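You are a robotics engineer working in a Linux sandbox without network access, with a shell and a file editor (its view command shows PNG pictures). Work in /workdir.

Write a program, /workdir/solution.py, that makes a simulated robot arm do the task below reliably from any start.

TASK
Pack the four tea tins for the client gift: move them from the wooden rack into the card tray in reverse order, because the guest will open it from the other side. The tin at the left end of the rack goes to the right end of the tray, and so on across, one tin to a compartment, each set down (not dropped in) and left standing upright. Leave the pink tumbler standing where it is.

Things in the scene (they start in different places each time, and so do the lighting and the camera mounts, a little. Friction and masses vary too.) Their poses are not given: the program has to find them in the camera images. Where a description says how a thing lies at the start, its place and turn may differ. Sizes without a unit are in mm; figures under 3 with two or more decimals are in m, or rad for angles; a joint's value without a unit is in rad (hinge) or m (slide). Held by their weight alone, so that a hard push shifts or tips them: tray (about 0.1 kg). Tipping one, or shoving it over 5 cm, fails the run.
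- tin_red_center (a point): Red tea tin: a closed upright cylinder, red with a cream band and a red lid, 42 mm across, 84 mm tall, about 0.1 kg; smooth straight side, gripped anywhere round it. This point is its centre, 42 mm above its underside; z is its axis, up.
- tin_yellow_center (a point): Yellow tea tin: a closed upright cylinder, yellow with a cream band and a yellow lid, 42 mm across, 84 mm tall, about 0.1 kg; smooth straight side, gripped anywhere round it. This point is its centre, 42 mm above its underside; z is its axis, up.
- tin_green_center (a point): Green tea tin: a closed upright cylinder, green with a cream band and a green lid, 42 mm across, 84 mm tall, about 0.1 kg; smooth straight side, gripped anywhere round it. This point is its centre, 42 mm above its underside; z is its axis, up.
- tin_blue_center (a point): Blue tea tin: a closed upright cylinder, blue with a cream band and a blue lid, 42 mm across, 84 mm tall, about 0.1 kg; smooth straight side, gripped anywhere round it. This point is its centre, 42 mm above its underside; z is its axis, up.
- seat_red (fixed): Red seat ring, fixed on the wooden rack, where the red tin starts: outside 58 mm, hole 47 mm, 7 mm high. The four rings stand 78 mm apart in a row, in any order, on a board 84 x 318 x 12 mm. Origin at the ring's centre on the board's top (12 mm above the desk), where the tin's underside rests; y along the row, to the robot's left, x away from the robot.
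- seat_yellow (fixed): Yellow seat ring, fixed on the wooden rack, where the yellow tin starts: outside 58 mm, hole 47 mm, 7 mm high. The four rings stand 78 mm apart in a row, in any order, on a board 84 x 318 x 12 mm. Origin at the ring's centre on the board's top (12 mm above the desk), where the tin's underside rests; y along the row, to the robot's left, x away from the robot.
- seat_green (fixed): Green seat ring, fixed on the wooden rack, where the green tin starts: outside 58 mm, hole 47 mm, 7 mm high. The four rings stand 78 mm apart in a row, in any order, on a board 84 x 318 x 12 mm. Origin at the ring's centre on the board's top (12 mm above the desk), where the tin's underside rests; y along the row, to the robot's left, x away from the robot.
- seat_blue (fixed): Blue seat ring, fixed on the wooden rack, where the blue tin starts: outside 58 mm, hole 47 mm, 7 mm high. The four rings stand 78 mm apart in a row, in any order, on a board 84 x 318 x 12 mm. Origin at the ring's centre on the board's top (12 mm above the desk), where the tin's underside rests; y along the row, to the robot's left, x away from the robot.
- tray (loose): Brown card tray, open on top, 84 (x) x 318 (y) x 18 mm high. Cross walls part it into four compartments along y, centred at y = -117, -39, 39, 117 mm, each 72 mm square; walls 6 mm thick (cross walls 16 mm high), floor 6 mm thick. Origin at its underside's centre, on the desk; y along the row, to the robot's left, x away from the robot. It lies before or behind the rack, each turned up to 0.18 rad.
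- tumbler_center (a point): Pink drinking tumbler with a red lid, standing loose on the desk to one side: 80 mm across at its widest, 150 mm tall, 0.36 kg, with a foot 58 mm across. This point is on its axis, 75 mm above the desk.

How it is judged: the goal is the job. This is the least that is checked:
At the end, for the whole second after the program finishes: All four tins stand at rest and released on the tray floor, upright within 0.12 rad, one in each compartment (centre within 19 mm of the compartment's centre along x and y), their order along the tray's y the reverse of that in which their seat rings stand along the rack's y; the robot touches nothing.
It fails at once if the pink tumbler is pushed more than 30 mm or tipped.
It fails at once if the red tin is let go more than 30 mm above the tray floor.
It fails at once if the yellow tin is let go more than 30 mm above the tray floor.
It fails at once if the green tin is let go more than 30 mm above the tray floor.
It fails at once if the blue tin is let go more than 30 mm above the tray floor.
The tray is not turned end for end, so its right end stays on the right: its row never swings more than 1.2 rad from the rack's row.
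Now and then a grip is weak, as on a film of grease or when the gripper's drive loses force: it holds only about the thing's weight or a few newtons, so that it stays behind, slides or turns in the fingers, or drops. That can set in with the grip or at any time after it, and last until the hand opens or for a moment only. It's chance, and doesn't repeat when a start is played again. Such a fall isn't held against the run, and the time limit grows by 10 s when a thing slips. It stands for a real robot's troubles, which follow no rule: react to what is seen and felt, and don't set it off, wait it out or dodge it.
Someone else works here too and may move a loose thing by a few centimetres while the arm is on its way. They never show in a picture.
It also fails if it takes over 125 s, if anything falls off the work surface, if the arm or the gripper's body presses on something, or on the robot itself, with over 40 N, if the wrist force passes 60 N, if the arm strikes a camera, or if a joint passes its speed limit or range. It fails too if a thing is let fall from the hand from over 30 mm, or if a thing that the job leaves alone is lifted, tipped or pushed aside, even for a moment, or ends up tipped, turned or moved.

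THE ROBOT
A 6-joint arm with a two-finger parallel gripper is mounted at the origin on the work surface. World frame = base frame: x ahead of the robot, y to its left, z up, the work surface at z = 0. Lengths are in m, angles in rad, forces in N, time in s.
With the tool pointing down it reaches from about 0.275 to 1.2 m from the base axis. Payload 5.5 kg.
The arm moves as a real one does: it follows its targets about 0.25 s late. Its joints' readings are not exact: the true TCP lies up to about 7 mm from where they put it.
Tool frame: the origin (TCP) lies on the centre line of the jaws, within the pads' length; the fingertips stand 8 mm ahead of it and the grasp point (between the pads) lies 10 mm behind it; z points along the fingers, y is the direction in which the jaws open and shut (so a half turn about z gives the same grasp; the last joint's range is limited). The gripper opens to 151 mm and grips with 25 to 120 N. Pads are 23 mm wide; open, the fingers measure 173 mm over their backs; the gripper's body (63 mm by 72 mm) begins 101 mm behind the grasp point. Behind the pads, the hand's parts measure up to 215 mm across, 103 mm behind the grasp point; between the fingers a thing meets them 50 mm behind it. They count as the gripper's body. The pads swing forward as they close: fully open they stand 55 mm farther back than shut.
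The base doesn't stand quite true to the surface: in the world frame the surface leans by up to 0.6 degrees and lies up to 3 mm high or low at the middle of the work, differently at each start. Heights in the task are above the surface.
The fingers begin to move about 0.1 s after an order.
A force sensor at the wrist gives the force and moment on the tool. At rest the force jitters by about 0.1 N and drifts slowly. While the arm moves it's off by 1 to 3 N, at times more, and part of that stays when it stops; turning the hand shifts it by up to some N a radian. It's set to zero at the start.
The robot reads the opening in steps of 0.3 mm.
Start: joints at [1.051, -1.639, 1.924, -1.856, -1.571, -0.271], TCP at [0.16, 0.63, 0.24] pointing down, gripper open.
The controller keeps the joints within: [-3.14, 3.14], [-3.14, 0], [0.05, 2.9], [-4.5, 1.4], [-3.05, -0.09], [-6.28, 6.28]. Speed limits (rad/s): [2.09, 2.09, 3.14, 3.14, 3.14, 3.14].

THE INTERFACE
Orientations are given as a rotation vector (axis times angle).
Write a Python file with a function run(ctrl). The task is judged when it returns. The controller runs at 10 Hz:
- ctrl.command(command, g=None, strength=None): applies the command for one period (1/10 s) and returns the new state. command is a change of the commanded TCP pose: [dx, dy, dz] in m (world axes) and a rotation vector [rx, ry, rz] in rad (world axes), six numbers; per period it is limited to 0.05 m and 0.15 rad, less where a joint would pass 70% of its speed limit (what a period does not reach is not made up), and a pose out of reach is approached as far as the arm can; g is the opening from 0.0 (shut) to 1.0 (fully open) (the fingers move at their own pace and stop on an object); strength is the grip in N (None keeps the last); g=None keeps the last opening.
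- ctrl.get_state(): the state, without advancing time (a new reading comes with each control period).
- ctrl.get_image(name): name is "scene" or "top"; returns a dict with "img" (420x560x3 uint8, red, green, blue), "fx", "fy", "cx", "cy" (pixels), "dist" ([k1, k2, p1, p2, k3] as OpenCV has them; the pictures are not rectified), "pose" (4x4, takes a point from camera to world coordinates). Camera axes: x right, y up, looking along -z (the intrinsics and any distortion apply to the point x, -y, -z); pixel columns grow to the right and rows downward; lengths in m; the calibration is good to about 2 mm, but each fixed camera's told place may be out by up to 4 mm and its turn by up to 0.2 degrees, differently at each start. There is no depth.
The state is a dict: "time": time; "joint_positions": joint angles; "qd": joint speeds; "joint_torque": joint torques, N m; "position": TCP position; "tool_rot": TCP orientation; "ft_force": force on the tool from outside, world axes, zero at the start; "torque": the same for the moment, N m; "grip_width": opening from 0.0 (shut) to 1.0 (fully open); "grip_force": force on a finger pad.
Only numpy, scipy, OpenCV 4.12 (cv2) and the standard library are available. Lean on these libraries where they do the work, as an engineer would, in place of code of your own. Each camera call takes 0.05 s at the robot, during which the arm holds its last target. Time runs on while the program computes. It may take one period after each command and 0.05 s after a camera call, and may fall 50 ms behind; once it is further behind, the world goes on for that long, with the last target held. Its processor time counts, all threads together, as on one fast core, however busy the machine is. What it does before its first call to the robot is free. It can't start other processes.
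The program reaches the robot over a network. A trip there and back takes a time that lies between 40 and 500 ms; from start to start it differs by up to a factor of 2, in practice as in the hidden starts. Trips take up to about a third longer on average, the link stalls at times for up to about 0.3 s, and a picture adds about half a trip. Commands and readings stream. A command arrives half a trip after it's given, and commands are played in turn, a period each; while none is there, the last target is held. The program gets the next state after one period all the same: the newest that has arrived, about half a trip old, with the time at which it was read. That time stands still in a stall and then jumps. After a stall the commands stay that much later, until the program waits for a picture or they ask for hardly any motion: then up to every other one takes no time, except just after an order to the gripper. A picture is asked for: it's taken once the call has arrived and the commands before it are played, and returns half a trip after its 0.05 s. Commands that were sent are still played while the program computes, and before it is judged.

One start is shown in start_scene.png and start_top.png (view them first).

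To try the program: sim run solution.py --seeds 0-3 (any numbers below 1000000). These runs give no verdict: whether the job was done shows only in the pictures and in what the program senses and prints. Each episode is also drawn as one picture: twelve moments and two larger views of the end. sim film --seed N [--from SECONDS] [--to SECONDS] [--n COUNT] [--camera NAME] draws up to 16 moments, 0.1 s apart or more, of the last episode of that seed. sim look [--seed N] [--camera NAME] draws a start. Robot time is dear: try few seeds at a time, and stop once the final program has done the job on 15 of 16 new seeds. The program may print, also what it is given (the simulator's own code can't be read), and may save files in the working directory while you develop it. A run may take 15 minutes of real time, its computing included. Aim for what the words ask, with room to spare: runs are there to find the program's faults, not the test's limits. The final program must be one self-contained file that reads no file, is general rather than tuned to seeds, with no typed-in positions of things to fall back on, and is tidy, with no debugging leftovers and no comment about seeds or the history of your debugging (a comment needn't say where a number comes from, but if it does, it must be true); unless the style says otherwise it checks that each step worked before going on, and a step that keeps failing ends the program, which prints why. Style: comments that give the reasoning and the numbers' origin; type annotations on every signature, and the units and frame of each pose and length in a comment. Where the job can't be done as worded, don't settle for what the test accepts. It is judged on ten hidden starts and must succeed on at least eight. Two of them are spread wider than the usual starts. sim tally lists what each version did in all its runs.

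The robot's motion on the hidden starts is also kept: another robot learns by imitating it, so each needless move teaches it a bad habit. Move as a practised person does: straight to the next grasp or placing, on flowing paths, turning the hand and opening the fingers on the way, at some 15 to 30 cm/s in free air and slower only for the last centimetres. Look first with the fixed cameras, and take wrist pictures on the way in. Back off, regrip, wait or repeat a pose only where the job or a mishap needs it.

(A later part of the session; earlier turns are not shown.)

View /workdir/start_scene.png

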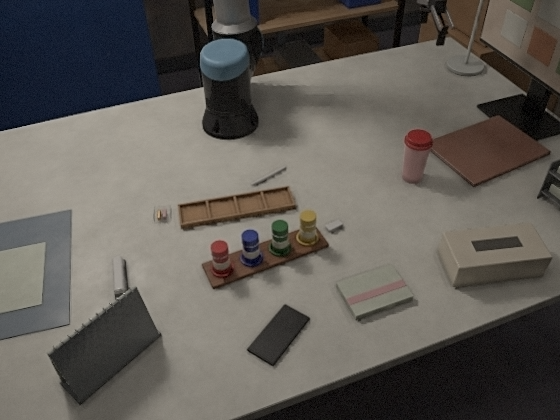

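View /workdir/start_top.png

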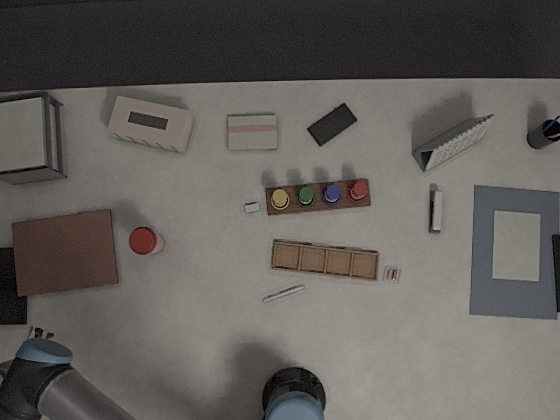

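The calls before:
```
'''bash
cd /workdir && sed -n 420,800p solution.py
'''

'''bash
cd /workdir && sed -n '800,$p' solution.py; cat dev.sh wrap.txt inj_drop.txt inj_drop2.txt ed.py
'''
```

```text
    hull = cv2.convexHull(pixels.astype(np.float32), returnPoints=False).ravel()
    points, normals = [], []
    for a, b in zip(hull, np.roll(hull, -1)):
        count = int(np.linalg.norm(corners[b] - corners[a]) / 0.007)  # a point every 7 mm
        if count > 4:  # the upright edges are too short to be of use
            normal = unit((pixels[b] - pixels[a])[::-1] * (1, -1))
            normal *= np.sign(normal @ (pixels[a] - pixels.mean(axis=0)))
            points.extend(np.linspace(corners[a], corners[b], count + 2)[1:-1])
            normals.extend([normal] * count)
    points, normals = np.array(points), np.array(normals)
    # Along each normal, in quarter pixels, compare 3 px inside with 3 px outside.
    offsets = np.arange(-reach - 3, reach + 3.1, 0.25)
    rays = view.camera.project(box.to_world(points))[:, None] + offsets[:, None] * normals[:, None]
    brown = uniform_filter1d(sample(view.colour("brown"), rays), 13)
    coloured = uniform_filter1d(ramp(sample(view.saturation, rays), *PALETTE["brown"][2:]), 13)
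    step = brown[:, 6:-18] - coloured[:, 18:-6]
    best = step.argmax(axis=1)
    found = (step.max(axis=1) > 0.45) & (best > 0) & (best < step.shape[1] - 1)
    return points[found], normals[found], rays[np.arange(len(rays)), best + 12][found]


def fit_box(view: View, box: Box) -> tuple[Box, int]:
    """The box fitted to its outline in one view, and how many outline points agree.

    The count is 0 if too little of the outline shows to fix the box's place.
    """

    def misses(place: Array) -> Array:
        """Pixels between the edges found and the outline of a box at (x, y, yaw)."""
        outline = view.camera.project(Box(*place, box.height).to_world(points))
        return np.sum((outline - edges) * normals, axis=1)

    for reach in (7.0, 3.0):  # pixels; the cameras' told places may disagree by about 6
        points, normals, edges = box_edges(view, box, reach)
        if len(points) < 30:
            return box, 0
        fit = least_squares(misses, (box.x, box.y, box.yaw), loss="soft_l1", f_scale=0.5,
                            x_scale=(0.001, 0.001, 0.01), xtol=1e-4, max_nfev=20)
        box = Box(*fit.x, box.height)
    # Of some 114 outline points, 45 must fit, among them a few on an end to fix y.
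    good = np.abs(fit.fun) < 1.0
    on_end = np.isclose(np.abs(points[:, 1]), BOX_LENGTH / 2)
    return box, int(good.sum()) if good.sum() >= 45 and (good & on_end).sum() >= 5 else 0


def tin_template() -> tuple[Array, Array, Array, Array]:
    """Points (m) that sample a tin, with x across the line of sight, y towards the camera
    and z along the axis: the near side, the visible end, and a halo just outside the
    outline. The fourth array is +1 for coloured points of the side, -1 for the band."""
    x, z = grid(np.linspace(-0.875, 0.875, 8) * TIN_RADIUS,
                (np.arange(14) + 0.5) / 14 * TIN_HEIGHT).T
    side = np.column_stack([x, np.sqrt(TIN_RADIUS**2 - x**2), z - TIN_HEIGHT / 2])
    paint = np.where((z > BAND[0]) & (z < BAND[1]), -1.0, 1.0)
    end = grid(*[np.linspace(-0.86, 0.86, 7) * TIN_RADIUS] * 2, [TIN_HEIGHT / 2])
    end = end[np.hypot(end[:, 0], end[:, 1]) < TIN_RADIUS]
    # The halo runs round the visible end's far rim, the other end's near rim and the sides.
    radius, length = TIN_RADIUS + 0.005, TIN_HEIGHT / 2 + 0.004
    rim = np.array([level(a) * radius - UP * length for a in np.linspace(0, np.pi, 9)])
    halo = np.vstack([rim, -rim, grid((-radius, radius), [0.0], np.linspace(-0.036, 0.036, 8))])
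    return side, end, halo, paint


TIN_SIDE, TIN_END, TIN_HALO, TIN_PAINT = tin_template()


def tin_areas(camera: Camera, centres: Array, axes: Array) -> tuple[Array, Array]:
    """The areas (m^2) that the side and the end of each tin present to a camera."""
    end_on = np.abs(np.sum(unit(camera.eye - centres) * axes, axis=1))
    return (2 * TIN_RADIUS * TIN_HEIGHT * np.sqrt(np.maximum(1 - end_on**2, 0.0)),
            np.pi * TIN_RADIUS**2 * end_on)


def tin_match(clue: Clue, centres: Array, axes: Array) -> Array:
    """How well tins at (n, 3) centres (m) and axes fit a clue: 1 is perfect, 0 is nothing."""
    sight = unit(clue.camera.eye - centres)
    end_on = np.sum(sight * axes, axis=1)
    front = unit(sight - end_on[:, None] * axes)
    frames = np.stack([np.cross(front, axes), front, axes], axis=1)
    flipped = frames.copy()  # z towards whichever end the camera sees
    flipped[end_on < 0, 2] *= -1
    side, end, halo = (
        sample(image, clue.camera.project(centres[:, None] + points))
        for image, points in ((clue.image, TIN_SIDE @ frames), (clue.image, TIN_END @ flipped),
                              (clue.ringless, TIN_HALO @ flipped)))
    side_area, end_area = tin_areas(clue.camera, centres, axes)
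    covered = side_area * (side * TIN_PAINT).mean(axis=1) + end_area * end.mean(axis=1)
    return covered / (side_area * np.mean(TIN_PAINT > 0) + end_area) - 0.5 * halo.mean(axis=1)


def tin_evidence(clue: Clue, centres: Array, axes: Array) -> Array:
    """The match above MIN_MATCH, weighted by the area explained (1 for a whole side).

    This is the score for comparing poses of different lean: the plain match favours
    those that show little, as they fit inside any blob.
    """
    area = np.add(*tin_areas(clue.camera, centres, axes)) / (2 * TIN_RADIUS * TIN_HEIGHT)
    return (tin_match(clue, centres, axes) - MIN_MATCH) * area


def maximise(score: Callable[[Array], Array], starts: Array,
             steps: Sequence[float]) -> tuple[Array, float]:
    """The best of the (n, k) starting parameters, refined to a 20th of `steps`; its score."""
    start = starts[score(starts).argmax()]
    simplex = np.vstack([np.zeros(len(steps)), np.eye(len(steps))])
    fit = minimize(lambda p: -score((start + p * steps)[None])[0], simplex[0],
                   method="Nelder-Mead",
                   options={"initial_simplex": simplex, "xatol": 0.05, "fatol": 0.002})
    return start + fit.x * steps, -fit.fun


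def track_tin(clue: Clue, tin: Tin, least: float) -> Tin | None:
    """The tin within 17 mm of its expected place, at the same height and lean, if one
    matches there at least as well as given."""

    def score(shifts: Array) -> Array:
        """The match for (n, 2) shifts (m) in x and y."""
        centres = tin.centre + np.pad(shifts, ((0, 0), (0, 1)))
        return tin_match(clue, centres, np.broadcast_to(tin.axis, centres.shape))

    shift, match = maximise(score, grid(*[(-0.01, 0.0, 0.01)] * 2), (0.003, 0.003))
    print(f'DBGM {match:.2f} {least}') if match<.64 else 0
    if match < least or np.linalg.norm(shift) > 0.017:
        return None
    return Tin(tin.centre + np.append(shift, 0.0), tin.axis)


def search_tin(top: Clue, scene: Clue, floor: Callable[[Array], Array],
               least: float) -> Tin | None:
    """The tin wherever and however it rests, if it shows clearly from above and matches
    at least as well as given from the side. (A half-hidden tin fits too many poses.)

    `floor` gives the height (m) of what an upright tin would stand on at world points.
    """

    def unpack(rows: Array) -> tuple[Array, Array]:
        """Centres (m) and axes from rows of x, y and, unless upright, z, heading and lean."""
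        if rows.shape[1] == 2:
            feet = np.pad(rows, ((0, 0), (0, 1)))
            return feet + UP * (floor(feet)[:, None] + TIN_HEIGHT / 2), np.tile(UP, (len(rows), 1))
        heading, lean = rows[:, 3:].T
        return rows[:, :3], np.column_stack([np.sin(lean) * np.cos(heading),
                                             np.sin(lean) * np.sin(heading), np.cos(lean)])

    def lowest(centres: Array, axes: Array) -> Array:
        """The height (m) of each tin's lowest point."""
        upright = np.abs(axes[:, 2])
        return centres[:, 2] - TIN_HEIGHT / 2 * upright - TIN_RADIUS * np.sqrt(1 - upright**2)

    def score(rows: Array) -> Array:
        """The evidence for a pose in both views, less what speaks against it."""
        centres, axes = unpack(rows)
        low = lowest(centres, axes)
        # A tin neither sinks into the desk nor floats above the walls. Freeing its axis
        # gains a little on noise alone, and no edge here props it at less than 0.17 rad.
        doubt = ramp(low, -0.003, -0.02) + ramp(low, 0.022, 0.04)
        if rows.shape[1] > 2:
            doubt += 0.1 + 0.3 * ramp(np.arccos(axes[:, 2]), 0.2, 0.1)
        return tin_evidence(top, centres, axes) + tin_evidence(scene, centres, axes) - doubt

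    # An opening of 5 px wipes out specks and the seat ring, which is 2 px wide from above.
    solid = cv2.morphologyEx((top.image > 0.6).astype(np.uint8), cv2.MORPH_OPEN,
                             cv2.getStructuringElement(cv2.MORPH_ELLIPSE, (5, 5)))
    _, _, stats, blobs = cv2.connectedComponentsWithStats(solid)
    headings = np.arange(12) * np.pi / 6
    near, far = np.linspace(-0.012, 0.012, 5), np.linspace(-0.03, 0.03, 7)
    # Starting poses about a blob, each with the height (m) of the part that the blob shows.
    families = ((grid(near, near), 0.085),  # upright
                (grid(near, near, [0.052], headings[::2], [0.35]), 0.085),  # propped on an edge
                (grid(near, near, (0.042, 0.054), [0.0], [np.pi - 0.1]), 0.085),  # on its lid
                (grid(far, far, (0.021, 0.036), headings, [np.pi / 2]), 0.035))  # on its side
    fits = []
    for blob in blobs[1:][stats[1:, cv2.CC_STAT_AREA] < 600]:  # a tin covers at most 450 px
        for starts, height in families:
            size = starts.shape[1]
            starts = starts + np.pad(top.camera.point_at(blob, height)[:2], (0, size - 2))
            if score(starts).max() > -0.2:  # an empty patch of desk scores about -0.7
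                fits.append(maximise(score, starts, (0.004, 0.004, 0.004, 0.2, 0.15)[:size]))
    if not fits:
        return None
    centres, axes = unpack(max(fits, key=lambda fit: fit[1])[0][None])
    if tin_match(top, centres, axes) < CLEAR_MATCH or tin_match(scene, centres, axes) < least:
        return None
    return Tin(centres[0] - UP * min(lowest(centres, axes)[0], 0.0), axes[0])


def find_tumbler(views: Sequence[View]) -> Array | None:
    """The tumbler's foot (m, world): where a column of its size is pink or red in all views."""
    feet = grid(np.arange(*DESK_X, 0.01), np.arange(*DESK_Y, 0.01), [0.0])
    column = np.array([level(a * np.pi / 2) * radius + UP * z for a in range(4)
                       for radius, z in ((0.02, 0.03), (0.025, 0.09), (0.03, TUMBLER_HEIGHT))])
    cover = np.min([sample(view.colour("pink"), view.camera.project(feet[:, None] + column))
                    .mean(axis=1) for view in views], axis=0)
    return feet[cover.argmax()] if cover.max() > 0.6 else None


# -------------------------------------------------------------------------------- desk


class Desk:
    """What is known of the things on the desk, kept up to date from pictures."""

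    def __init__(self, top: View, scene: View) -> None:
        self.rack, self.tray, order = self.find_boxes(top)
        self.register(top, scene)
        self.tins = {colour: Tin.standing(self.rack.slot(seat, RACK_HEIGHT))
                     for seat, colour in enumerate(order)}
        self.seats = {colour: seat for seat, colour in enumerate(order)}
        self.tumbler = find_tumbler((top, scene))
        # What else is on the desk, from above: the gaps in each thing closed (19 px is 6 cm),
        # once the boxes are taken out with a 4 px border for the blur of their edges.
        boxes = top.erase(top.erase(np.ones_like(top.hue), self.tray),
                          replace(self.rack, height=RACK_HEIGHT + TIN_HEIGHT))
        others = top.things() * cv2.erode(boxes, np.ones((9, 9)))
        self.clutter = cv2.morphologyEx(others, cv2.MORPH_CLOSE, np.ones((19, 19))) * boxes
        self.overhead = top.camera

    @staticmethod
    def find_boxes(top: View) -> tuple[Box, Box, list[str]]:
        """The rack and the tray, roughly, and the tins' colours from left to right."""
        painted = np.max([top.colour(name) for name in (*TIN_COLOURS, "brown")], axis=0)
        middle = Box(np.mean(DESK_X), np.mean(DESK_Y), 0.0, RACK_HEIGHT)
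        reach = (np.ptp(DESK_X) / 2, np.ptp(DESK_Y) / 2 - BOX_LENGTH / 2)
        found = []
        for _ in range(2):
            box, contrast = search_box(top.camera, painted, middle, reach, 0.48)
            if contrast < 0.55:  # the boxes reach 0.7 or more, the clutter under 0.5
                raise Mishap("the rack and the tray are not both in sight")
            painted = top.erase(painted, box)
            lids = np.array([box.slot(i, RACK_HEIGHT + TIN_HEIGHT) for i in range(4)])
            lids = top.camera.project(lids[:, None] + grid(*[(-0.01, 0.0, 0.01)] * 2, [0.0]))
            fit = np.array([sample(top.colour(name), lids).mean(axis=1) for name in TIN_COLOURS]).T
            seats, colours = linear_sum_assignment(fit, maximize=True)
            found.append((fit[seats, colours].sum(), box, [TIN_COLOURS[i] for i in colours]))
        # The two browns are too much alike to tell apart: the rack is the one with the tins.
        (_, tray, _), (lids_seen, rack, order) = sorted(found, key=lambda entry: entry[0])
        if lids_seen < 2.5:
            raise Mishap("the tins are not seen on the rack")
        return rack, replace(tray, height=TRAY_HEIGHT), order

    def register(self, top: View, scene: View) -> None:
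        """Fit both boxes in both views, and shift the cameras so that they agree.

        Each camera's told pose is off by some mm at the desk. Across the scene camera's
        line of sight the two are equally good and are averaged; along it, its slant
        and the desk's unknown height make it worse, so there it counts a quarter.
        """
        boxes, counts = zip(*(fit_box(view, box) for view in (top, scene)
                              for box in (self.rack, self.tray)))
        if not all(counts):
            raise Mishap("the outlines of the rack and the tray are not clear")
        from_top, from_scene = boxes[:2], boxes[2:]
        gap = np.mean([(b.x - a.x, b.y - a.y, 0.0) for a, b in zip(from_top, from_scene)], axis=0)
        sight = unit(at_height(scene.camera.eye - (self.rack.x, self.rack.y, 0.0), 0.0))
        shift = gap / 2 - sight * (gap @ sight) / 4
        top.camera.eye += shift
        scene.camera.eye += shift - gap
        self.rack, self.tray = (replace(box, x=box.x + shift[0], y=box.y + shift[1])
                                for box in from_top)

    def clue(self, view: View, colour: str) -> Clue:
        """What a view shows of a tin. Its seat ring has the same colour, so colour seen
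        there must not count as spilling over the tin's outline."""
        ring = np.array([level(a) for a in np.linspace(0, 2 * np.pi, 24)]) * RING_RADIUS
        ring += self.rack.slot(self.seats[colour], RACK_HEIGHT + RING_HEIGHT / 2)
        outline = view.camera.project(ring).round().astype(np.int32)
        image = view.silhouette(colour)
        return Clue(view.camera, image, cv2.polylines(image.copy(), [outline], True, 0.0, 3))

    def track_tray(self, view: View) -> bool:
        """Find the tray again, as someone may have moved it; False if it is hidden."""
        brown = view.erase(view.colour("brown"), self.rack)
        rough, _ = search_box(view.camera, brown, self.tray, (0.07, 0.07), 0.24)
        stayed, stayed_count = fit_box(view, self.tray)
        moved, moved_count = fit_box(view, rough)
        if not (stayed_count or moved_count):
            return False
        # The hand's edge can pass for an end of the tray, so a move must fit clearly better.
        tray = moved if moved_count > stayed_count + 8 else stayed
        if np.hypot(tray.x-self.tray.x,tray.y-self.tray.y)>.005: print("DBG tray moved",(tray.x-self.tray.x)*1e3,(tray.y-self.tray.y)*1e3,tray.yaw-self.tray.yaw)
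        for colour in filter(self.packed, TIN_COLOURS):  # the tins in it go along
            centre = tray.to_world(self.tray.to_box(self.tins[colour].centre))
            self.tins[colour] = Tin(centre, UP)
        self.tray = tray
        return True

    def target(self, colour: str) -> Tin:
        """The tin as it should end up: as far from the right end as its seat is from the left."""
        return Tin.standing(self.tray.slot(3 - self.seats[colour], TRAY_FLOOR))

    def packed(self, colour: str) -> bool:
        """Whether the tin stands within its compartment, give or take 2 mm of vision."""
        tin = self.tins.get(colour)
        if tin is None or tin.lean > 0:
            return False
        off = self.tray.to_box(tin.centre) - self.tray.to_box(self.target(colour).centre)
        return bool(np.abs(off[:2]).max() < SLOT_PLAY + 0.002 and abs(off[2]) < 0.004)

    def blocked(self, colour: str) -> bool:
        """Whether another tin is in or across this one's compartment."""
        centre = self.target(colour).centre
        return any(tin.distance(centre) < TIN_RADIUS + 0.005
                   for other, tin in self.tins.items() if other != colour)

    def floor(self, points: Array) -> Array:
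        """The height (m) of the desk, the rack's top or the tray's floor under world points."""
        feet = points * (1, 1, 0)
        return np.select([self.rack.distance(feet) < 0, self.tray.distance(feet) < 0],
                         [RACK_HEIGHT, TRAY_FLOOR], 0.0)

    def clearance(self, points: Array, ignore: str) -> Array:
        """Distances (m) from world points to the nearest known thing but one tin."""
        rack = replace(self.rack, height=RACK_HEIGHT + RING_HEIGHT)
        gaps = [rack.distance(points), self.tray.distance(points)]
        gaps += [tin.distance(points) for colour, tin in self.tins.items() if colour != ignore]
        if self.tumbler is not None:
            across = np.linalg.norm((points - self.tumbler)[..., :2], axis=-1)
            gaps.append(solid_distance(across - TUMBLER_RADIUS, points[..., 2] - TUMBLER_HEIGHT))
        return np.min(gaps, axis=0)

    def cluttered(self, points: Array) -> Array:
        """Whether (..., n, 3) world points (m) are over something of unknown height."""
        return sample(self.clutter, self.overhead.project(points * (1, 1, 0))) > 0.5

    def open_spots(self, colour: str) -> Array:
        """Points (m, world) with 75 mm of bare desk round them, the nearest to a tin first.
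        They stay well short of the desk's far edge, as a tin laid there might roll."""
        spots = grid(np.arange(DESK_X[0], 0.7, 0.03), np.arange(*DESK_Y, 0.03), [0.0])
        around = spots[:, None] + grid(*[np.linspace(-0.06, 0.06, 9)] * 2, [0.0])
        spots = spots[(self.clearance(spots, colour) > 0.075) & ~self.cluttered(around).any(axis=1)]
        return spots[np.argsort(self.tins[colour].distance(spots))]


# ------------------------------------------------------------------------------ motion


def flowing(points: Array) -> Array:
    """A polyline (m) with its corners rounded, sampled once a period from rest to rest."""
    lengths = np.linalg.norm(np.diff(points, axis=0), axis=1)
    along = np.append(0.0, np.cumsum(lengths + 1e-9))
    if along[-1] < 0.001:
        return points[-1:]
    count = max(int(along[-1] / 0.002), 5)
    line = interp1d(along, points, axis=0)(np.linspace(0.0, along[-1], count))
    # A 10 mm Gaussian rounds the corners; mirroring through the ends keeps those in place.
    sigma = 0.010 * count / along[-1]
    pad = int(4 * sigma) + 1
    line = np.pad(line, ((pad, pad), (0, 0)), mode="reflect", reflect_type="odd")
    line = gaussian_filter1d(line, sigma, axis=0)[pad:-pad]
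    steps = np.diff(line, axis=0)
    lengths = np.linalg.norm(steps, axis=1) + 1e-9
    curvature = np.linalg.norm(np.diff(unit(steps), axis=0), axis=1) / lengths[1:]
    limit = np.pad(np.minimum(SPEED**2, TURN_ACCELERATION / (curvature + 1e-9)), 1)  # speed^2
    # At each point, the highest speed from which every other point's limit can be kept.
    along = np.append(0.0, np.cumsum(lengths))
    speed = np.sqrt(np.min(limit + 2 * ACCELERATION * np.abs(along[:, None] - along), axis=1))
    times = np.append(0.0, np.cumsum(2 * lengths / (speed[:-1] + speed[1:])))
    ticks = np.linspace(0.0, times[-1], int(np.ceil(times[-1] / PERIOD)) + 1)
    return interp1d(times, line, axis=0)(ticks[1:])


class Arm:
    """The arm and gripper, with a record of the pose commanded so far."""

    def __init__(self, ctrl: Controller) -> None:
        self.ctrl = ctrl
        self.state = ctrl.get_state()
        self.offset = np.zeros(3)  # TCP as the cameras see it less TCP as read (m, world)
        self.target = self.pose
        self.opening: float | None = None  # ordered with each command (m)
        self.hold: Hold | None = None  # how and where the tin in the hand was taken

    @property
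    def pose(self) -> Pose:
        """The TCP's latest measured pose."""
        return Pose(self.state["position"] + self.offset,
                    Rotation.from_rotvec(self.state["tool_rot"]))

    @property
    def width(self) -> float:
        """The jaws' measured opening (m)."""
        return self.state["grip_width"] * FULL_OPENING
```

```text
        return self.state["grip_width"] * FULL_OPENING

    @property
    def force(self) -> Array:
        """The force on the tool (N, world)."""
        return np.array(self.state["ft_force"])

    def picture(self, name: str) -> dict[str, Any]:
        """Take a picture and read the state that goes with it."""
        shot = self.ctrl.get_image(name)
        self.state = self.ctrl.get_state()
        return shot

    def step(self, pose: Pose) -> None:
        """Command a pose for one period, and notice if a held tin is gone."""
        change = np.append(pose.position - self.target.position,
                           (pose.rotation * self.target.rotation.inv()).as_rotvec())
        opening = None if self.opening is None else self.opening / FULL_OPENING
        self.state = self.ctrl.command(change, opening, GRIP_FORCE)
        self.target = pose
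        if self.hold is None:
            return
        if self.width < self.hold.span - 0.008:
            # The jaws are closing on nothing. Get them away from the tin below at once.
            carried = np.linalg.norm((self.pose.position - self.hold.pose.position)[:2]) > 0.015
            self.hold, self.opening = None, self.hold.opening
            self.rise(CRUISE)
            raise Lost("it fell from the fingers") if carried else Mishap("it stayed behind")
        # If the grip fades before the tin has left its place, it is best put back.
        if (self.opening == 0 and self.state["grip_force"] < GRIP_FORCE / 2
                and np.linalg.norm(pose.position - self.hold.pose.position) < 0.015):
            self.release(self.hold)
            raise WeakGrip("the grip went weak")

    def rise(self, z: float) -> None:
        """Take the target straight up to at least z (m), at 0.25 m/s from the first period."""
        while (rest := z - self.target.position[2]) > 1e-6:
            self.step(self.target.moved(UP * min(rest, 0.025)))

    def path(self, via: Sequence[Array], goal: Pose) -> list[Pose]:
        """A pose for each period of a flowing move through world points (m) to the goal.

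        With two or more points, the hand turns only between the first and the last.
        """
        start = self.target
        turn = (goal.rotation * start.rotation.inv()).as_rotvec()
        if abs(self.state["joint_positions"][5] + turn @ start.rotation.apply(UP)) > 5.5:
            turn -= 2 * np.pi * unit(turn)  # the last joint ends at 6.28: go the other way round
        points = np.array([start.position, *via, goal.position])
        progress = np.append(0.0, np.cumsum(np.linalg.norm(np.diff(points, axis=0), axis=1) + 1e-6))
        share = ramp(progress, *(progress[[1, -2]] if len(via) > 1 else progress[[0, -1]]))
        # The turn is timed as a fourth coordinate: the arc that it swings the wrist through.
        arc = max(np.linalg.norm(turn) * WRIST_LENGTH, 1e-6)
        return [Pose(row[:3], Rotation.from_rotvec(turn * row[3] / arc) * start.rotation)
                for row in flowing(np.column_stack([points, share * arc]))]

    def follow(self, path: Iterable[Pose]) -> None:
        """Command a path, feeling for bumps."""
        limit = BUMP_FORCE + np.linalg.norm(self.force)  # a seat ring may still press on the tin
        for pose in path:
            self.step(pose)
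            self.check_force(limit)

    def check_force(self, limit: float) -> None:
        """Back away upwards if the force on the tool passes the limit (N)."""
        if np.linalg.norm(self.force) > limit:
            self.rise(self.pose.position[2] + 0.03)
            raise Mishap("the hand bumped into something")

    def settle(self, tolerance: float) -> None:
        """Let the lagging arm come within a tolerance (m) of its target."""
        for _ in range(20):
            if np.linalg.norm(self.pose.position - self.target.position) < tolerance:
                return
            self.step(self.target)
            self.check_force(BUMP_FORCE)
        self.target = self.pose  # the controller dropped part of a move and won't make it up
        raise Mishap("the arm did not reach its target")

    def grip(self, hold: Hold) -> None:
        """Close on a tin and check that it is held firmly, across its full span."""
        free = self.force
        self.opening = 0.0
        for _ in range(20):
            before, width = self.state["time"], self.width
            self.step(self.target)
            stopped = self.state["time"] > before and abs(self.width - width) < 0.0007
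            if stopped and self.width < hold.opening - 0.003:
                break
        width, force = self.width, self.state["grip_force"]
        if abs(width - hold.span) > 0.005:
            self.release(hold)
            raise Lost(f"the jaws stopped {width * 1000:.0f} mm apart")
        if force < GRIP_FORCE / 2:
            self.release(hold)
            raise WeakGrip("the grip was weak")
        # Jaws that are off centre push the tin against its ring, with about 4 N per mm
        # beyond the ring's play. That shows the arm's error against the cameras.
        jaws = self.target.rotation.apply(JAWS)
        shift = -jaws * np.clip((self.force - free) @ jaws / 4000, -0.004, 0.004)
        print(f"DBG grip F {(self.force - free) @ jaws:.1f} w {self.width*1e3:.1f}")
        self.offset = self.offset + shift
        self.target = self.target.moved(shift)
        self.hold = replace(hold, pose=self.target)

    def release(self, hold: Hold) -> None:
        """Open the jaws at the hold's pose, and wait until they are clear of the tin."""
        self.hold, self.opening = None, hold.opening
        for _ in range(20):
            self.step(hold.pose)
            if self.width > hold.span + 0.004:
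                return
        raise GiveUp("the gripper does not open")

    def put_down(self, goal: Pose, doubt: float) -> None:
        """Lower the held tin until it is felt to land, and let go. It should land at the
        goal, give or take `doubt` (m) in height.

        The arm is stiff and its readings are late, so two things keep the force low. The
        last stretch is a creep in which the target leads the arm by only 2.5 mm. And over
        the last 18 mm the pads' squeeze is eased to 40%, a grip of about 10 N: a tin that
        lands early then slides in them at some 20 N, where a full grip holds past 60 N.
        """
        hold, lead, free, floor = self.hold, 0.0025, self.force[2], goal.position[2]
        eased = hold.span - 0.4 * max(hold.span - self.width, 0.0009)  # 25 N squeeze 0.9 mm or more
        path = self.descent(goal.moved(UP * (doubt - lead)))
        landed = False
        for tick in range(len(path) + 80):
            creep = UP * min(self.pose.position[2] - lead - self.target.position[2], 0.0)
            pose = path[tick] if tick < len(path) else self.target.moved(creep)
            if pose.position[2] < floor + 0.018:
                self.opening = eased
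            self.step(pose)
            landed = self.force[2] - free > TOUCH_FORCE
            if landed or self.pose.position[2] < floor - doubt - lead:
                break
        height = self.pose.position[2]
        print(f"DBG felt {landed} {(height-floor)*1e3:.1f}")
        if height > floor + doubt + lead:
            self.opening = 0.0
            self.rise(floor + HOVER)
            raise Mishap("it stopped short, perhaps on a wall")
        if not landed:  # a tin sliding in a weak grip lands without pushing back
            print("No landing was felt; the next picture will tell how the tin stands.")
        self.release(replace(hold, pose=Pose(at_height(goal.position, height), goal.rotation)))

    def descent(self, goal: Pose) -> list[Pose]:
        """The path down to a goal, with any sideways correction made before the last 35 mm."""
        drop = self.target.position[2] - goal.position[2]
        return self.path([goal.position + UP * min(drop, 0.035)], goal)


# --------------------------------------------------------------------------------- job


def pointing_down(heading: float) -> Rotation:
    """The hand straight down, its jaws travelling along a heading (rad from world x)."""
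    jaws = level(heading)
    return Rotation.from_matrix(np.column_stack([np.cross(jaws, -UP), jaws, -UP]))


class Packer:
    """Plans and carries out the job."""

    def __init__(self, ctrl: Controller) -> None:
        self.arm = Arm(ctrl)
        self.cameras: dict[str, Camera] = {}
        self.desk = self.first_look()
        # The jaws stand 0.8 rad off the scene camera's line of sight: it then sees a held
        # tin between the fingers, and can tell a slide from an offset along the jaws. Of
        # the two such headings, the one more across the row keeps clear of the neighbours.
        rack = self.desk.rack
        x, y, _ = self.cameras["scene"].eye - (rack.x, rack.y, 0.0)
        self.heading = max(np.arctan2(y, x) + (-0.8, 0.8), key=lambda h: np.cos(h - rack.yaw))

    # ---- looking ----

    def view(self, name: str) -> View:
        """A fresh picture from a camera."""
        shot = self.arm.picture(name)
        if name not in self.cameras:
            self.cameras[name] = Camera(shot)
        return View(self.cameras[name], shot["img"])

    def first_look(self) -> Desk:
        """Find everything before the arm moves into the cameras' way."""
        for _ in range(MAX_TRIES):
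            try:
                return Desk(self.view("top"), self.view("scene"))
            except Mishap as mishap:
                reason = mishap
        raise GiveUp(reason)

    def hidden(self, view: View, colour: str) -> bool:
        """Whether the hand or other tins cover a good part of a tin in a view."""
        along = np.linspace(-0.032, 0.032, 5)[:, None]
        spines = {name: tin.centre + along * tin.axis for name, tin in self.desk.tins.items()}
        points = spines.pop(colour)
        centres, radii = hand_spheres(self.arm.pose, self.arm.width)
        centres = np.vstack([centres, *spines.values()])
        radii = np.append(radii, [TIN_RADIUS] * (len(centres) - len(radii)))
        sight = unit(view.camera.eye - points)[:, None]
        to_spheres = centres - points[:, None]
        in_front = np.sum(to_spheres * sight, axis=-1) > 0
        in_line = np.linalg.norm(np.cross(to_spheres, sight), axis=-1) < radii + TIN_RADIUS / 2
        return bool((in_front & in_line).any(axis=1).sum() >= 2)

    def check_tins(self, view: View, must_see: Sequence[str] = ()) -> list[str]:
        """Update the tins in sight; forget and return those that aren't where they were.

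        A hidden tin gets the benefit of the doubt, unless it is one that must be seen.
        """
        for colour, tin in list(self.desk.tins.items()):
            if colour not in must_see and self.hidden(view, colour):
                continue
            seen = track_tin(self.desk.clue(view, colour), tin,
                             CLEAR_MATCH if colour in must_see else MIN_MATCH)
            if seen is None:
                del self.desk.tins[colour]
            elif self.desk.packed(colour) or np.linalg.norm(seen.centre - tin.centre) > 0.009:
                # Otherwise the place from both cameras is better than this one's alone.
                self.desk.tins[colour] = seen
        return [colour for colour in TIN_COLOURS if colour not in self.desk.tins]

    def survey(self, must_see: Sequence[str]) -> None:
        """Find out where the tins are, moving the arm out of the picture only if need be."""
        scene = self.view("scene")
        self.desk.track_tray(scene)
        missing = self.check_tins(scene, must_see)
        earlier: dict[str, Tin] = {}
        swings = [0.0, 0.8]  # of the base (rad), for the places to stand back to
        for _ in range(2 * MAX_TRIES):
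            if not missing:
                return
            top, scene = self.view("top"), self.view("scene")
            self.desk.track_tray(scene)
            # With the hand away, only another tin can be in front, and a glimpse must do.
            least = CLEAR_MATCH if len(swings) == 2 else 0.1
            found = {colour: tin for colour in missing if (tin := search_tin(
                self.desk.clue(top, colour), self.desk.clue(scene, colour), self.desk.floor, least))}
            print("DBG found", missing, {c:(t.centre*1e3,t.axis*10) for c,t in found.items()})
            for colour, tin in found.items():
                # A tin on its side may still be rolling: it must be seen twice in one place.
                still = colour in earlier and np.allclose(tin.centre, earlier[colour].centre,
                                                          atol=0.003)
                if tin.lean == 0 or still:
                    self.desk.tins[colour] = tin
            if len(found) < len(missing) and swings:
                self.stand_back(swings.pop(0))
            earlier = found
            missing = [colour for colour in missing if colour not in self.desk.tins]
        if missing:
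            raise GiveUp(f"the {missing[0]} tin cannot be found at rest")

    def stand_back(self, swing: float) -> None:
        """Draw the hand in towards the base, where the arm hides little from above, and
        swing it (rad) to the side that it isn't on."""
        x, y, _ = self.arm.target.position
        inward = level(np.arctan2(y, x) - np.copysign(swing, y))
        rotation = self.nearer_home(pointing_down(self.heading))
        self.travel(Pose(inward * 0.30 + UP * CRUISE_HIGH, rotation))  # the arm's limit is 0.275
        self.arm.settle(0.01)

    def shifted_tin(self, view: View, colour: str, held: Tin, margin: float) -> Tin | None:
        """The held tin (tool frame) if the view shows that it has shifted, else None.

        Between flat jaws it can slide along its axis and turn about theirs. That must
        explain the picture better, by `margin`, than the arm's error along the jaws does.
        """
        tcp, clue = self.arm.pose, self.desk.clue(view, colour)

        def shifted(rows: Array) -> tuple[Array, Array]:
            """Centres (m) and axes in the tool frame for rows of slide (m) and turn (rad)."""
            turns = Rotation.from_rotvec(rows[:, 1:] * JAWS)
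            centres = turns.apply(held.centre - rows[:, :1] * held.axis - GRASP_POINT)
            return centres + GRASP_POINT, turns.apply(held.axis)

        def evidence(centres: Array, axes: Array) -> Array:
            """The evidence for tins given in the tool frame."""
            return tin_evidence(clue, tcp.to_world(centres), tcp.rotation.apply(axes))

        offsets = np.linspace(-0.006, 0.006, 7)[:, None] * JAWS
        unmoved = evidence(held.centre + offsets, np.tile(held.axis, (len(offsets), 1))).max()
        starts = grid(np.arange(-0.015, 0.04, 0.005), np.linspace(-0.75, 0.75, 11))
        shift, moved = maximise(lambda rows: evidence(*shifted(rows)), starts, (0.003, 0.1))
        print(f"DBG held {colour} unmoved {unmoved:.2f} moved {moved:.2f} {shift*(1e3,100)}")
< truncated lines 287-345 >
...wn(across),
                              opening=0.064, cost=3 * less + 20 * abs(along - 0.012)))
        if abs(tin.lean - np.pi / 2) < 0.25:  # lying along a wall, it can be taken by its ends
            holds += [hold(tin.centre + UP * 0.006 + level(across) * aside,
                           pointing_down(across - np.pi / 2), span=TIN_HEIGHT,
                           opening=TIN_HEIGHT + 0.024, cost=2.7) for aside in (0.0, -0.007, 0.007)]
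        return holds

    def grasp(self, colour: str) -> Hold:
        """The best way to grip a tin where it is."""
        tin = self.desk.tins[colour]
        if tin.lean > 2.2:
            raise GiveUp(f"the {colour} tin stands on its lid, which this program cannot right")
        holds = self.holds(tin)
        return holds[self.cheapest(colour, holds)]

    def place_pose(self, colour: str, held: Tin) -> Pose:
        """The TCP pose that stands the held tin (tool frame) in its compartment."""
        now = self.arm.target.rotation
        upright = Rotation.align_vectors(UP, now.apply(held.axis))[0] * now
        centre = self.desk.target(colour).centre
        rotations = (Rotation.from_rotvec(UP * spin * np.pi / 12) * upright
                     for spin in range(-12, 12))
        holds = [replace(self.arm.hold, pose=Pose(centre - rotation.apply(held.centre), rotation),
                         cost=(rotation * now.inv()).magnitude()) for rotation in rotations]
        return holds[self.cheapest(colour, holds)].pose

    def lay_pose(self, colour: str, held: Tin) -> Pose:
        """The TCP pose that lays the held tin (tool frame) on open desk with its lid away
        from the base, where the hand can lean as it likes."""
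        spots = [Tin(spot + UP * TIN_RADIUS, unit(spot))
                 for spot in self.desk.open_spots(colour)[:40]]
        if not spots:
            raise Mishap("there is no open desk to lay it on")
        holds = [replace(self.holds(spot)[0], cost=rank / 40) for rank, spot in enumerate(spots)]
        spot = spots[self.cheapest(colour, holds)]
        # Match the tin's axis exactly, and keep the hand as nearly straight down as that allows.
        rotation = Rotation.align_vectors([spot.axis, -UP], [held.axis, UP], [np.inf, 1.0])[0]
        return Pose(spot.centre - rotation.apply(held.centre), rotation)

    def lane(self, colour: str, start: Array, end: Array) -> list[Array]:
        """The shortest gentle curve (m, world) at cruising height on which an upright tin
        keeps 20 mm from everything, if any. It leaves and meets the rows square on."""
        start, end = at_height(start, CRUISE), at_height(end, CRUISE)
        out, back = (box.axes[0] * np.sign(box.axes[0] @ (end - start))
                     for box in (self.desk.rack, self.desk.tray))
        t = np.linspace(0.0, 1.0, 40)[:, None]
        curves = np.array([(1 - t)**3 * start + 3 * t * (1 - t)**2 * (start + a * out)
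                           + 3 * t**2 * (1 - t) * (end - b * back) + t**3 * end  # cubic Bezier
                           for a, b in grid(*[(0.0, 0.04, 0.08, 0.12, 0.16)] * 2)])
        # The tin's foot, at about 75 mm, is level with the tops of the others.
        room = self.desk.clearance(curves * (1, 1, 0) + UP * 0.075, colour).min(axis=1)
        lengths = np.linalg.norm(np.diff(curves, axis=1), axis=2).sum(axis=1)
        lengths[room < TIN_RADIUS + 0.020] = np.inf
        return [] if np.isinf(lengths.min()) else list(curves[lengths.argmin()])

    # ---- acting ----

    def travel(self, goal: Pose, height: float = CRUISE) -> None:
        """Go up to a TCP height (m), straight across and down, staying above the tumbler."""
        start = self.arm.target
        if max(start.tilt, goal.tilt) > 0.3:  # a leaning hand swings its fingers lower
            height = max(height, CRUISE + 0.03)
        line = np.linspace(at_height(start.position, max(start.position[2], height)),
                           at_height(goal.position, max(goal.position[2], height)), 40)
        if self.desk.tumbler is not None:
            # Within 0.18 m (open hand, tumbler, and a few cm that it may have been moved)
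            # keep 45 mm above it, and come down from there at 45 degrees.
            beyond = np.linalg.norm((line - self.desk.tumbler)[:, :2], axis=1) - 0.18
            line[:, 2] = np.maximum(line[:, 2], TUMBLER_HEIGHT + 0.045 - np.maximum(beyond, 0.0))
        self.arm.follow(self.arm.path(line, goal))

    def approach(self, colour: str) -> None:
        """Bring the open jaws round a tin, with a last look at it on the way down."""
        hold = self.grasp(colour)
        print(f"DBG pick {colour} {hold.pose.position*1e3} tilt {hold.pose.tilt:.2f} span {hold.span} cost {hold.cost:.2f}")
        if hold.opening != self.arm.opening:
            self.clear_off()
        self.arm.opening = hold.opening
        self.travel(hold.pose.moved(UP * 0.056))  # the fingertips stop 20 mm above an upright tin
        view = self.view("scene")
        self.desk.track_tray(view)
        if missing := self.check_tins(view):
            raise Mishap(f"the {missing[0]} tin is not where it was")
        hold = self.grasp(colour)
        if (hold.pose.rotation * self.arm.target.rotation.inv()).magnitude() > 0.3:
            raise Mishap("things have moved and call for another grasp")
        self.arm.follow(self.arm.descent(hold.pose))

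    def pick(self, colour: str) -> Tin:
        """Grip a tin, and return how it lies in the hand (tool frame)."""
        tin = self.desk.tins[colour]
        # After a weak grip the jaws are still round the tin, and need only close again.
        if tin.lean > 0 or tin.distance(self.arm.target.position) > 0:
            self.approach(colour)
        hold = replace(self.grasp(colour), pose=self.arm.target)
        # The jaws take 0.3 s to close, by when the arm has made up nearly all of these 5 mm.
        self.arm.settle(0.005)
        self.arm.grip(hold)
        # The jaws centre the tin and line it up with the pads.
        held = self.desk.tins[colour].in_tool(self.arm.target)
        return Tin(held.centre * (1 - JAWS),
                   unit(held.axis * (JAWS if hold.span == TIN_HEIGHT else 1 - JAWS)))

    def lay_down(self, colour: str, held: Tin) -> None:
        """Move a tin that can't be stood up from this grip to where it can be gripped better."""
        goal = self.lay_pose(colour, held)
        print(f"DBG lay {goal.position*1e3} tilt {goal.tilt:.2f}")
        self.travel(goal.moved(UP * HOVER), CRUISE_HIGH)
        self.arm.settle(0.010)
        self.arm.put_down(goal, DOUBT_PICTURED)
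        self.desk.tins[colour] = held.in_world(goal)

    def carry(self, colour: str, held: Tin, low: bool) -> None:
        """Take the held tin (tool frame) to just above its compartment, between the other
        tins if `low` and there is a way, else over them."""
        start, hover = self.arm.target, self.place_pose(colour, held).moved(UP * HOVER)
        upright = max(start.tilt, hover.tilt) < 0.3
        shift = hover.position - start.position
        turn = (hover.rotation * start.rotation.inv()).magnitude()
        if np.linalg.norm(shift) < 0.07 and shift[2] < 0.02 and turn < 0.5:  # already hovering
            self.arm.follow(self.arm.path([], hover))
        elif low and upright and (lane := self.lane(colour, start.position, hover.position)):
            self.arm.follow(self.arm.path(lane, hover))
        else:
            self.travel(hover, CRUISE_HIGH)
        self.arm.settle(0.010)  # near enough to rest for the picture to match the reading

    def set_down(self, colour: str, held: Tin, doubt: float) -> None:
        """From above the compartment, land the held tin (tool frame) and let go. Its
        height above the floor is known give or take `doubt` (m)."""
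        goal = self.place_pose(colour, held)
        print(f"DBG goal {goal.position*1e3} tilt {goal.tilt:.2f} off {self.arm.offset*1e3}")
        start = self.arm.target
        if (np.linalg.norm((goal.position - start.position)[:2]) > SLOT_PLAY
                or (goal.rotation * start.rotation.inv()).magnitude() > 0.2):
            raise Mishap("it is no longer lined up with its compartment")
        self.arm.put_down(goal, doubt)
        self.desk.tins[colour] = self.desk.target(colour)

    def place(self, colour: str, held: Tin) -> None:
        """Carry the held tin (tool frame) over, look at it and the tray, and set it down."""
        doubt = DOUBT_UPRIGHT if self.desk.tins[colour].lean == 0 else DOUBT_PICTURED
        for attempt in range(MAX_TRIES):
            try:
                self.carry(colour, held, low=attempt == 0)
                view = self.view("scene")
                # With a finger across it, an unmoved tin can seem shifted by a margin of
                # up to 0.08. Once something has gone wrong, a shift is more believable.
                if shifted := self.shifted_tin(view, colour, held, 0.05 if attempt else 0.11):
                    print(f"The {colour} tin has shifted in the fingers.")
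                    held, doubt = shifted, DOUBT_PICTURED
                if not (self.desk.track_tray(view) or self.desk.track_tray(self.view("top"))):
                    raise Mishap("the tray is hidden")
                self.set_down(colour, held, doubt)
                return
            except Mishap as mishap:
                if self.arm.hold is None:
                    raise
                if isinstance(mishap, NoRoom) and -held.axis[2] < np.cos(0.5):
                    self.lay_down(colour, held)  # it is held crosswise: try from a better grip
                    return
                print(f"While placing the {colour} tin, {mishap}.")
        raise GiveUp(f"the {colour} tin cannot be set down in its compartment")

    def next_tin(self) -> str | None:
        """The tin to move next: a fallen one first, else the nearest; None when done."""
        left = [colour for colour in TIN_COLOURS if not self.desk.packed(colour)]
        free = [colour for colour in left if not self.desk.blocked(colour)]
        if left and not free:
            raise GiveUp("the remaining tins block each other's compartments")
        tins, hand = self.desk.tins, self.arm.target.position
        return min(free, key=lambda c: (tins[c].lean == 0, tins[c].distance(hand)), default=None)

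    def clear_off(self) -> None:
        """Lift the open hand until it is above the tins."""
        rise = CRUISE + 0.01 - self.arm.target.position[2]
        if rise > 0.025:
            self.arm.follow(self.arm.path([], self.arm.target.moved(UP * rise)))

    def pack(self) -> None:
        """Move tins until a picture shows all four in their compartments."""
        tries: Counter[str] = Counter()
        while (colour := self.next_tin()) is not None:
            tries[colour] += 1
            if tries[colour] > MAX_TRIES:
                raise GiveUp(f"the {colour} tin is not packed after {MAX_TRIES} tries")
            try:
                self.place(colour, self.pick(colour))
            except Mishap as mishap:
                print(f"While moving the {colour} tin, {mishap}.")
                if isinstance(mishap, Lost):
                    del self.desk.tins[colour]
                if not isinstance(mishap, WeakGrip):
                    self.clear_off()
                    self.survey([colour])
            # A placing is checked by the look before the next grasp; the last needs its own.
            if self.next_tin() is None:
                self.clear_off()
                self.survey(TIN_COLOURS)


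def run(ctrl: Controller) -> None:
    """Do the job, or print why it could not be done."""
    cv2.setNumThreads(1)  # all threads' time counts, so more of them only add overhead
    try:
        Packer(ctrl).pack()
        print("All four tins are seen standing in the tray, in reverse order.")
    except (GiveUp, Mishap) as reason:
        print(f"Stopped: {reason}.")
#!/bin/bash
# usage: dev.sh seeds [inject-file]
cd /workdir
python3 - "$2" <<'P'
import sys
w=open('wrap.txt').read()
if sys.argv[1]: w=w.replace('#INJECT',open(sys.argv[1]).read())
open('dev.py','w').write(open('solution.py').read()+w)
P
sim run dev.py --seeds $1 | sed 's/np.float64//g; s/\(\.[0-9][0-9][0-9][0-9]\)[0-9]*\([,)]\)/\1\2/g'

import pickle, time as _time
_run = run
class Spy:
    def __init__(s,c): s.c=c; s.log=[]; s.pics=[]
    def command(s,cmd,g=None,strength=None):
        cmd,g,strength=inject(s,cmd,g,strength)
        st=s.c.command(cmd,g,strength); s.log.append((np.array(cmd),g,st)); return st
    def get_state(s): return s.c.get_state()
    def get_image(s,n):
        t=s.c.get_state(); im=s.c.get_image(n); s.pics.append((n,len(s.log),t,s.c.get_state(),im)); return im
def inject(s,cmd,g,strength): return cmd,g,strength
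#INJECT
def run(ctrl):
    spy=Spy(ctrl)
    import builtins
    globals()['print']=lambda *a: builtins.print(f"{ctrl.get_state()['time']:.1f}",*a)
    np.set_printoptions(precision=1,suppress=True)
    _init=Packer.__init__; PK=[]
    def init(s,c): _init(s,c); PK.append(s)
    Packer.__init__=init
    try:
        _run(spy); globals()['print']=lambda *a: None if 'DBG' in str(a[0]) else builtins.print(*a); p=PK[0]; D=p.desk; est=dict(D.tins); top=p.view('top'); D.track_tray(top); o=''
        for c in TIN_COLOURS:
            t=track_tin(D.clue(top,c),D.target(c),.5); loc=lambda t:((D.tray.to_box(t.centre)-D.tray.to_box(D.target(c).centre))[:2]*1e3)
            o+=f' {c} top {t and loc(t)} scene {c in est and loc(est[c])};'
        print('END',o)
    finally:
        f=f'/workdir/logs/r{_time.time_ns()%10**13//10**5}.pkl'
        pickle.dump((spy.log,spy.pics),open(f,'wb')); print(f)
import random
_I=dict(n=0,grips=0,which=random.choice([1,2]),at=random.randint(12,20),done=False)
def inject(s,cmd,g,strength):
    I=_I
    if g==0 and not I['done']:
        if I['n']==0: I['grips']+=1
        I['n']+=1
        if I['grips']>=I['which'] and I['n']>=I['at']:
            if I['n']==I['at']: print('INJECT drop',I)
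            if I['n']>=I['at']+1: I['done']=True
            return cmd,0.30,strength
    else: I['n']=0
    return cmd,g,strength
import random
_I=dict(n=0,grips=0,which=random.choice([1,2]),at=random.randint(15,20),done=False)
def inject(s,cmd,g,strength):
    I=_I
    if g==0 and not I['done']:
        if I['n']==0: I['grips']+=1
        I['n']+=1
        if I['grips']>=I['which'] and I['n']>=I['at']:
            if I['n']==I['at']: print('INJECT drop',I)
            if I['n']>=I['at']+1: I['done']=True
            return cmd,0.30,strength
    else: I['n']=0
    return cmd,g,strength
class Ed:
    def __init__(s): s.s=open('/workdir/solution.py').read()
    def rep(s,a,b,n=1):
        assert s.s.count(a)==n,(a,s.s.count(a)); s.s=s.s.replace(a,b)
    def between(s,a,b,new):
        assert s.s.count(a)==1,(a,s.s.count(a)); i=s.s.index(a); j=s.s.index(b,i); s.s=s.s[:i]+new+s.s[j:]
    def save(s): open('/workdir/solution.py','w').write(s.s)
```

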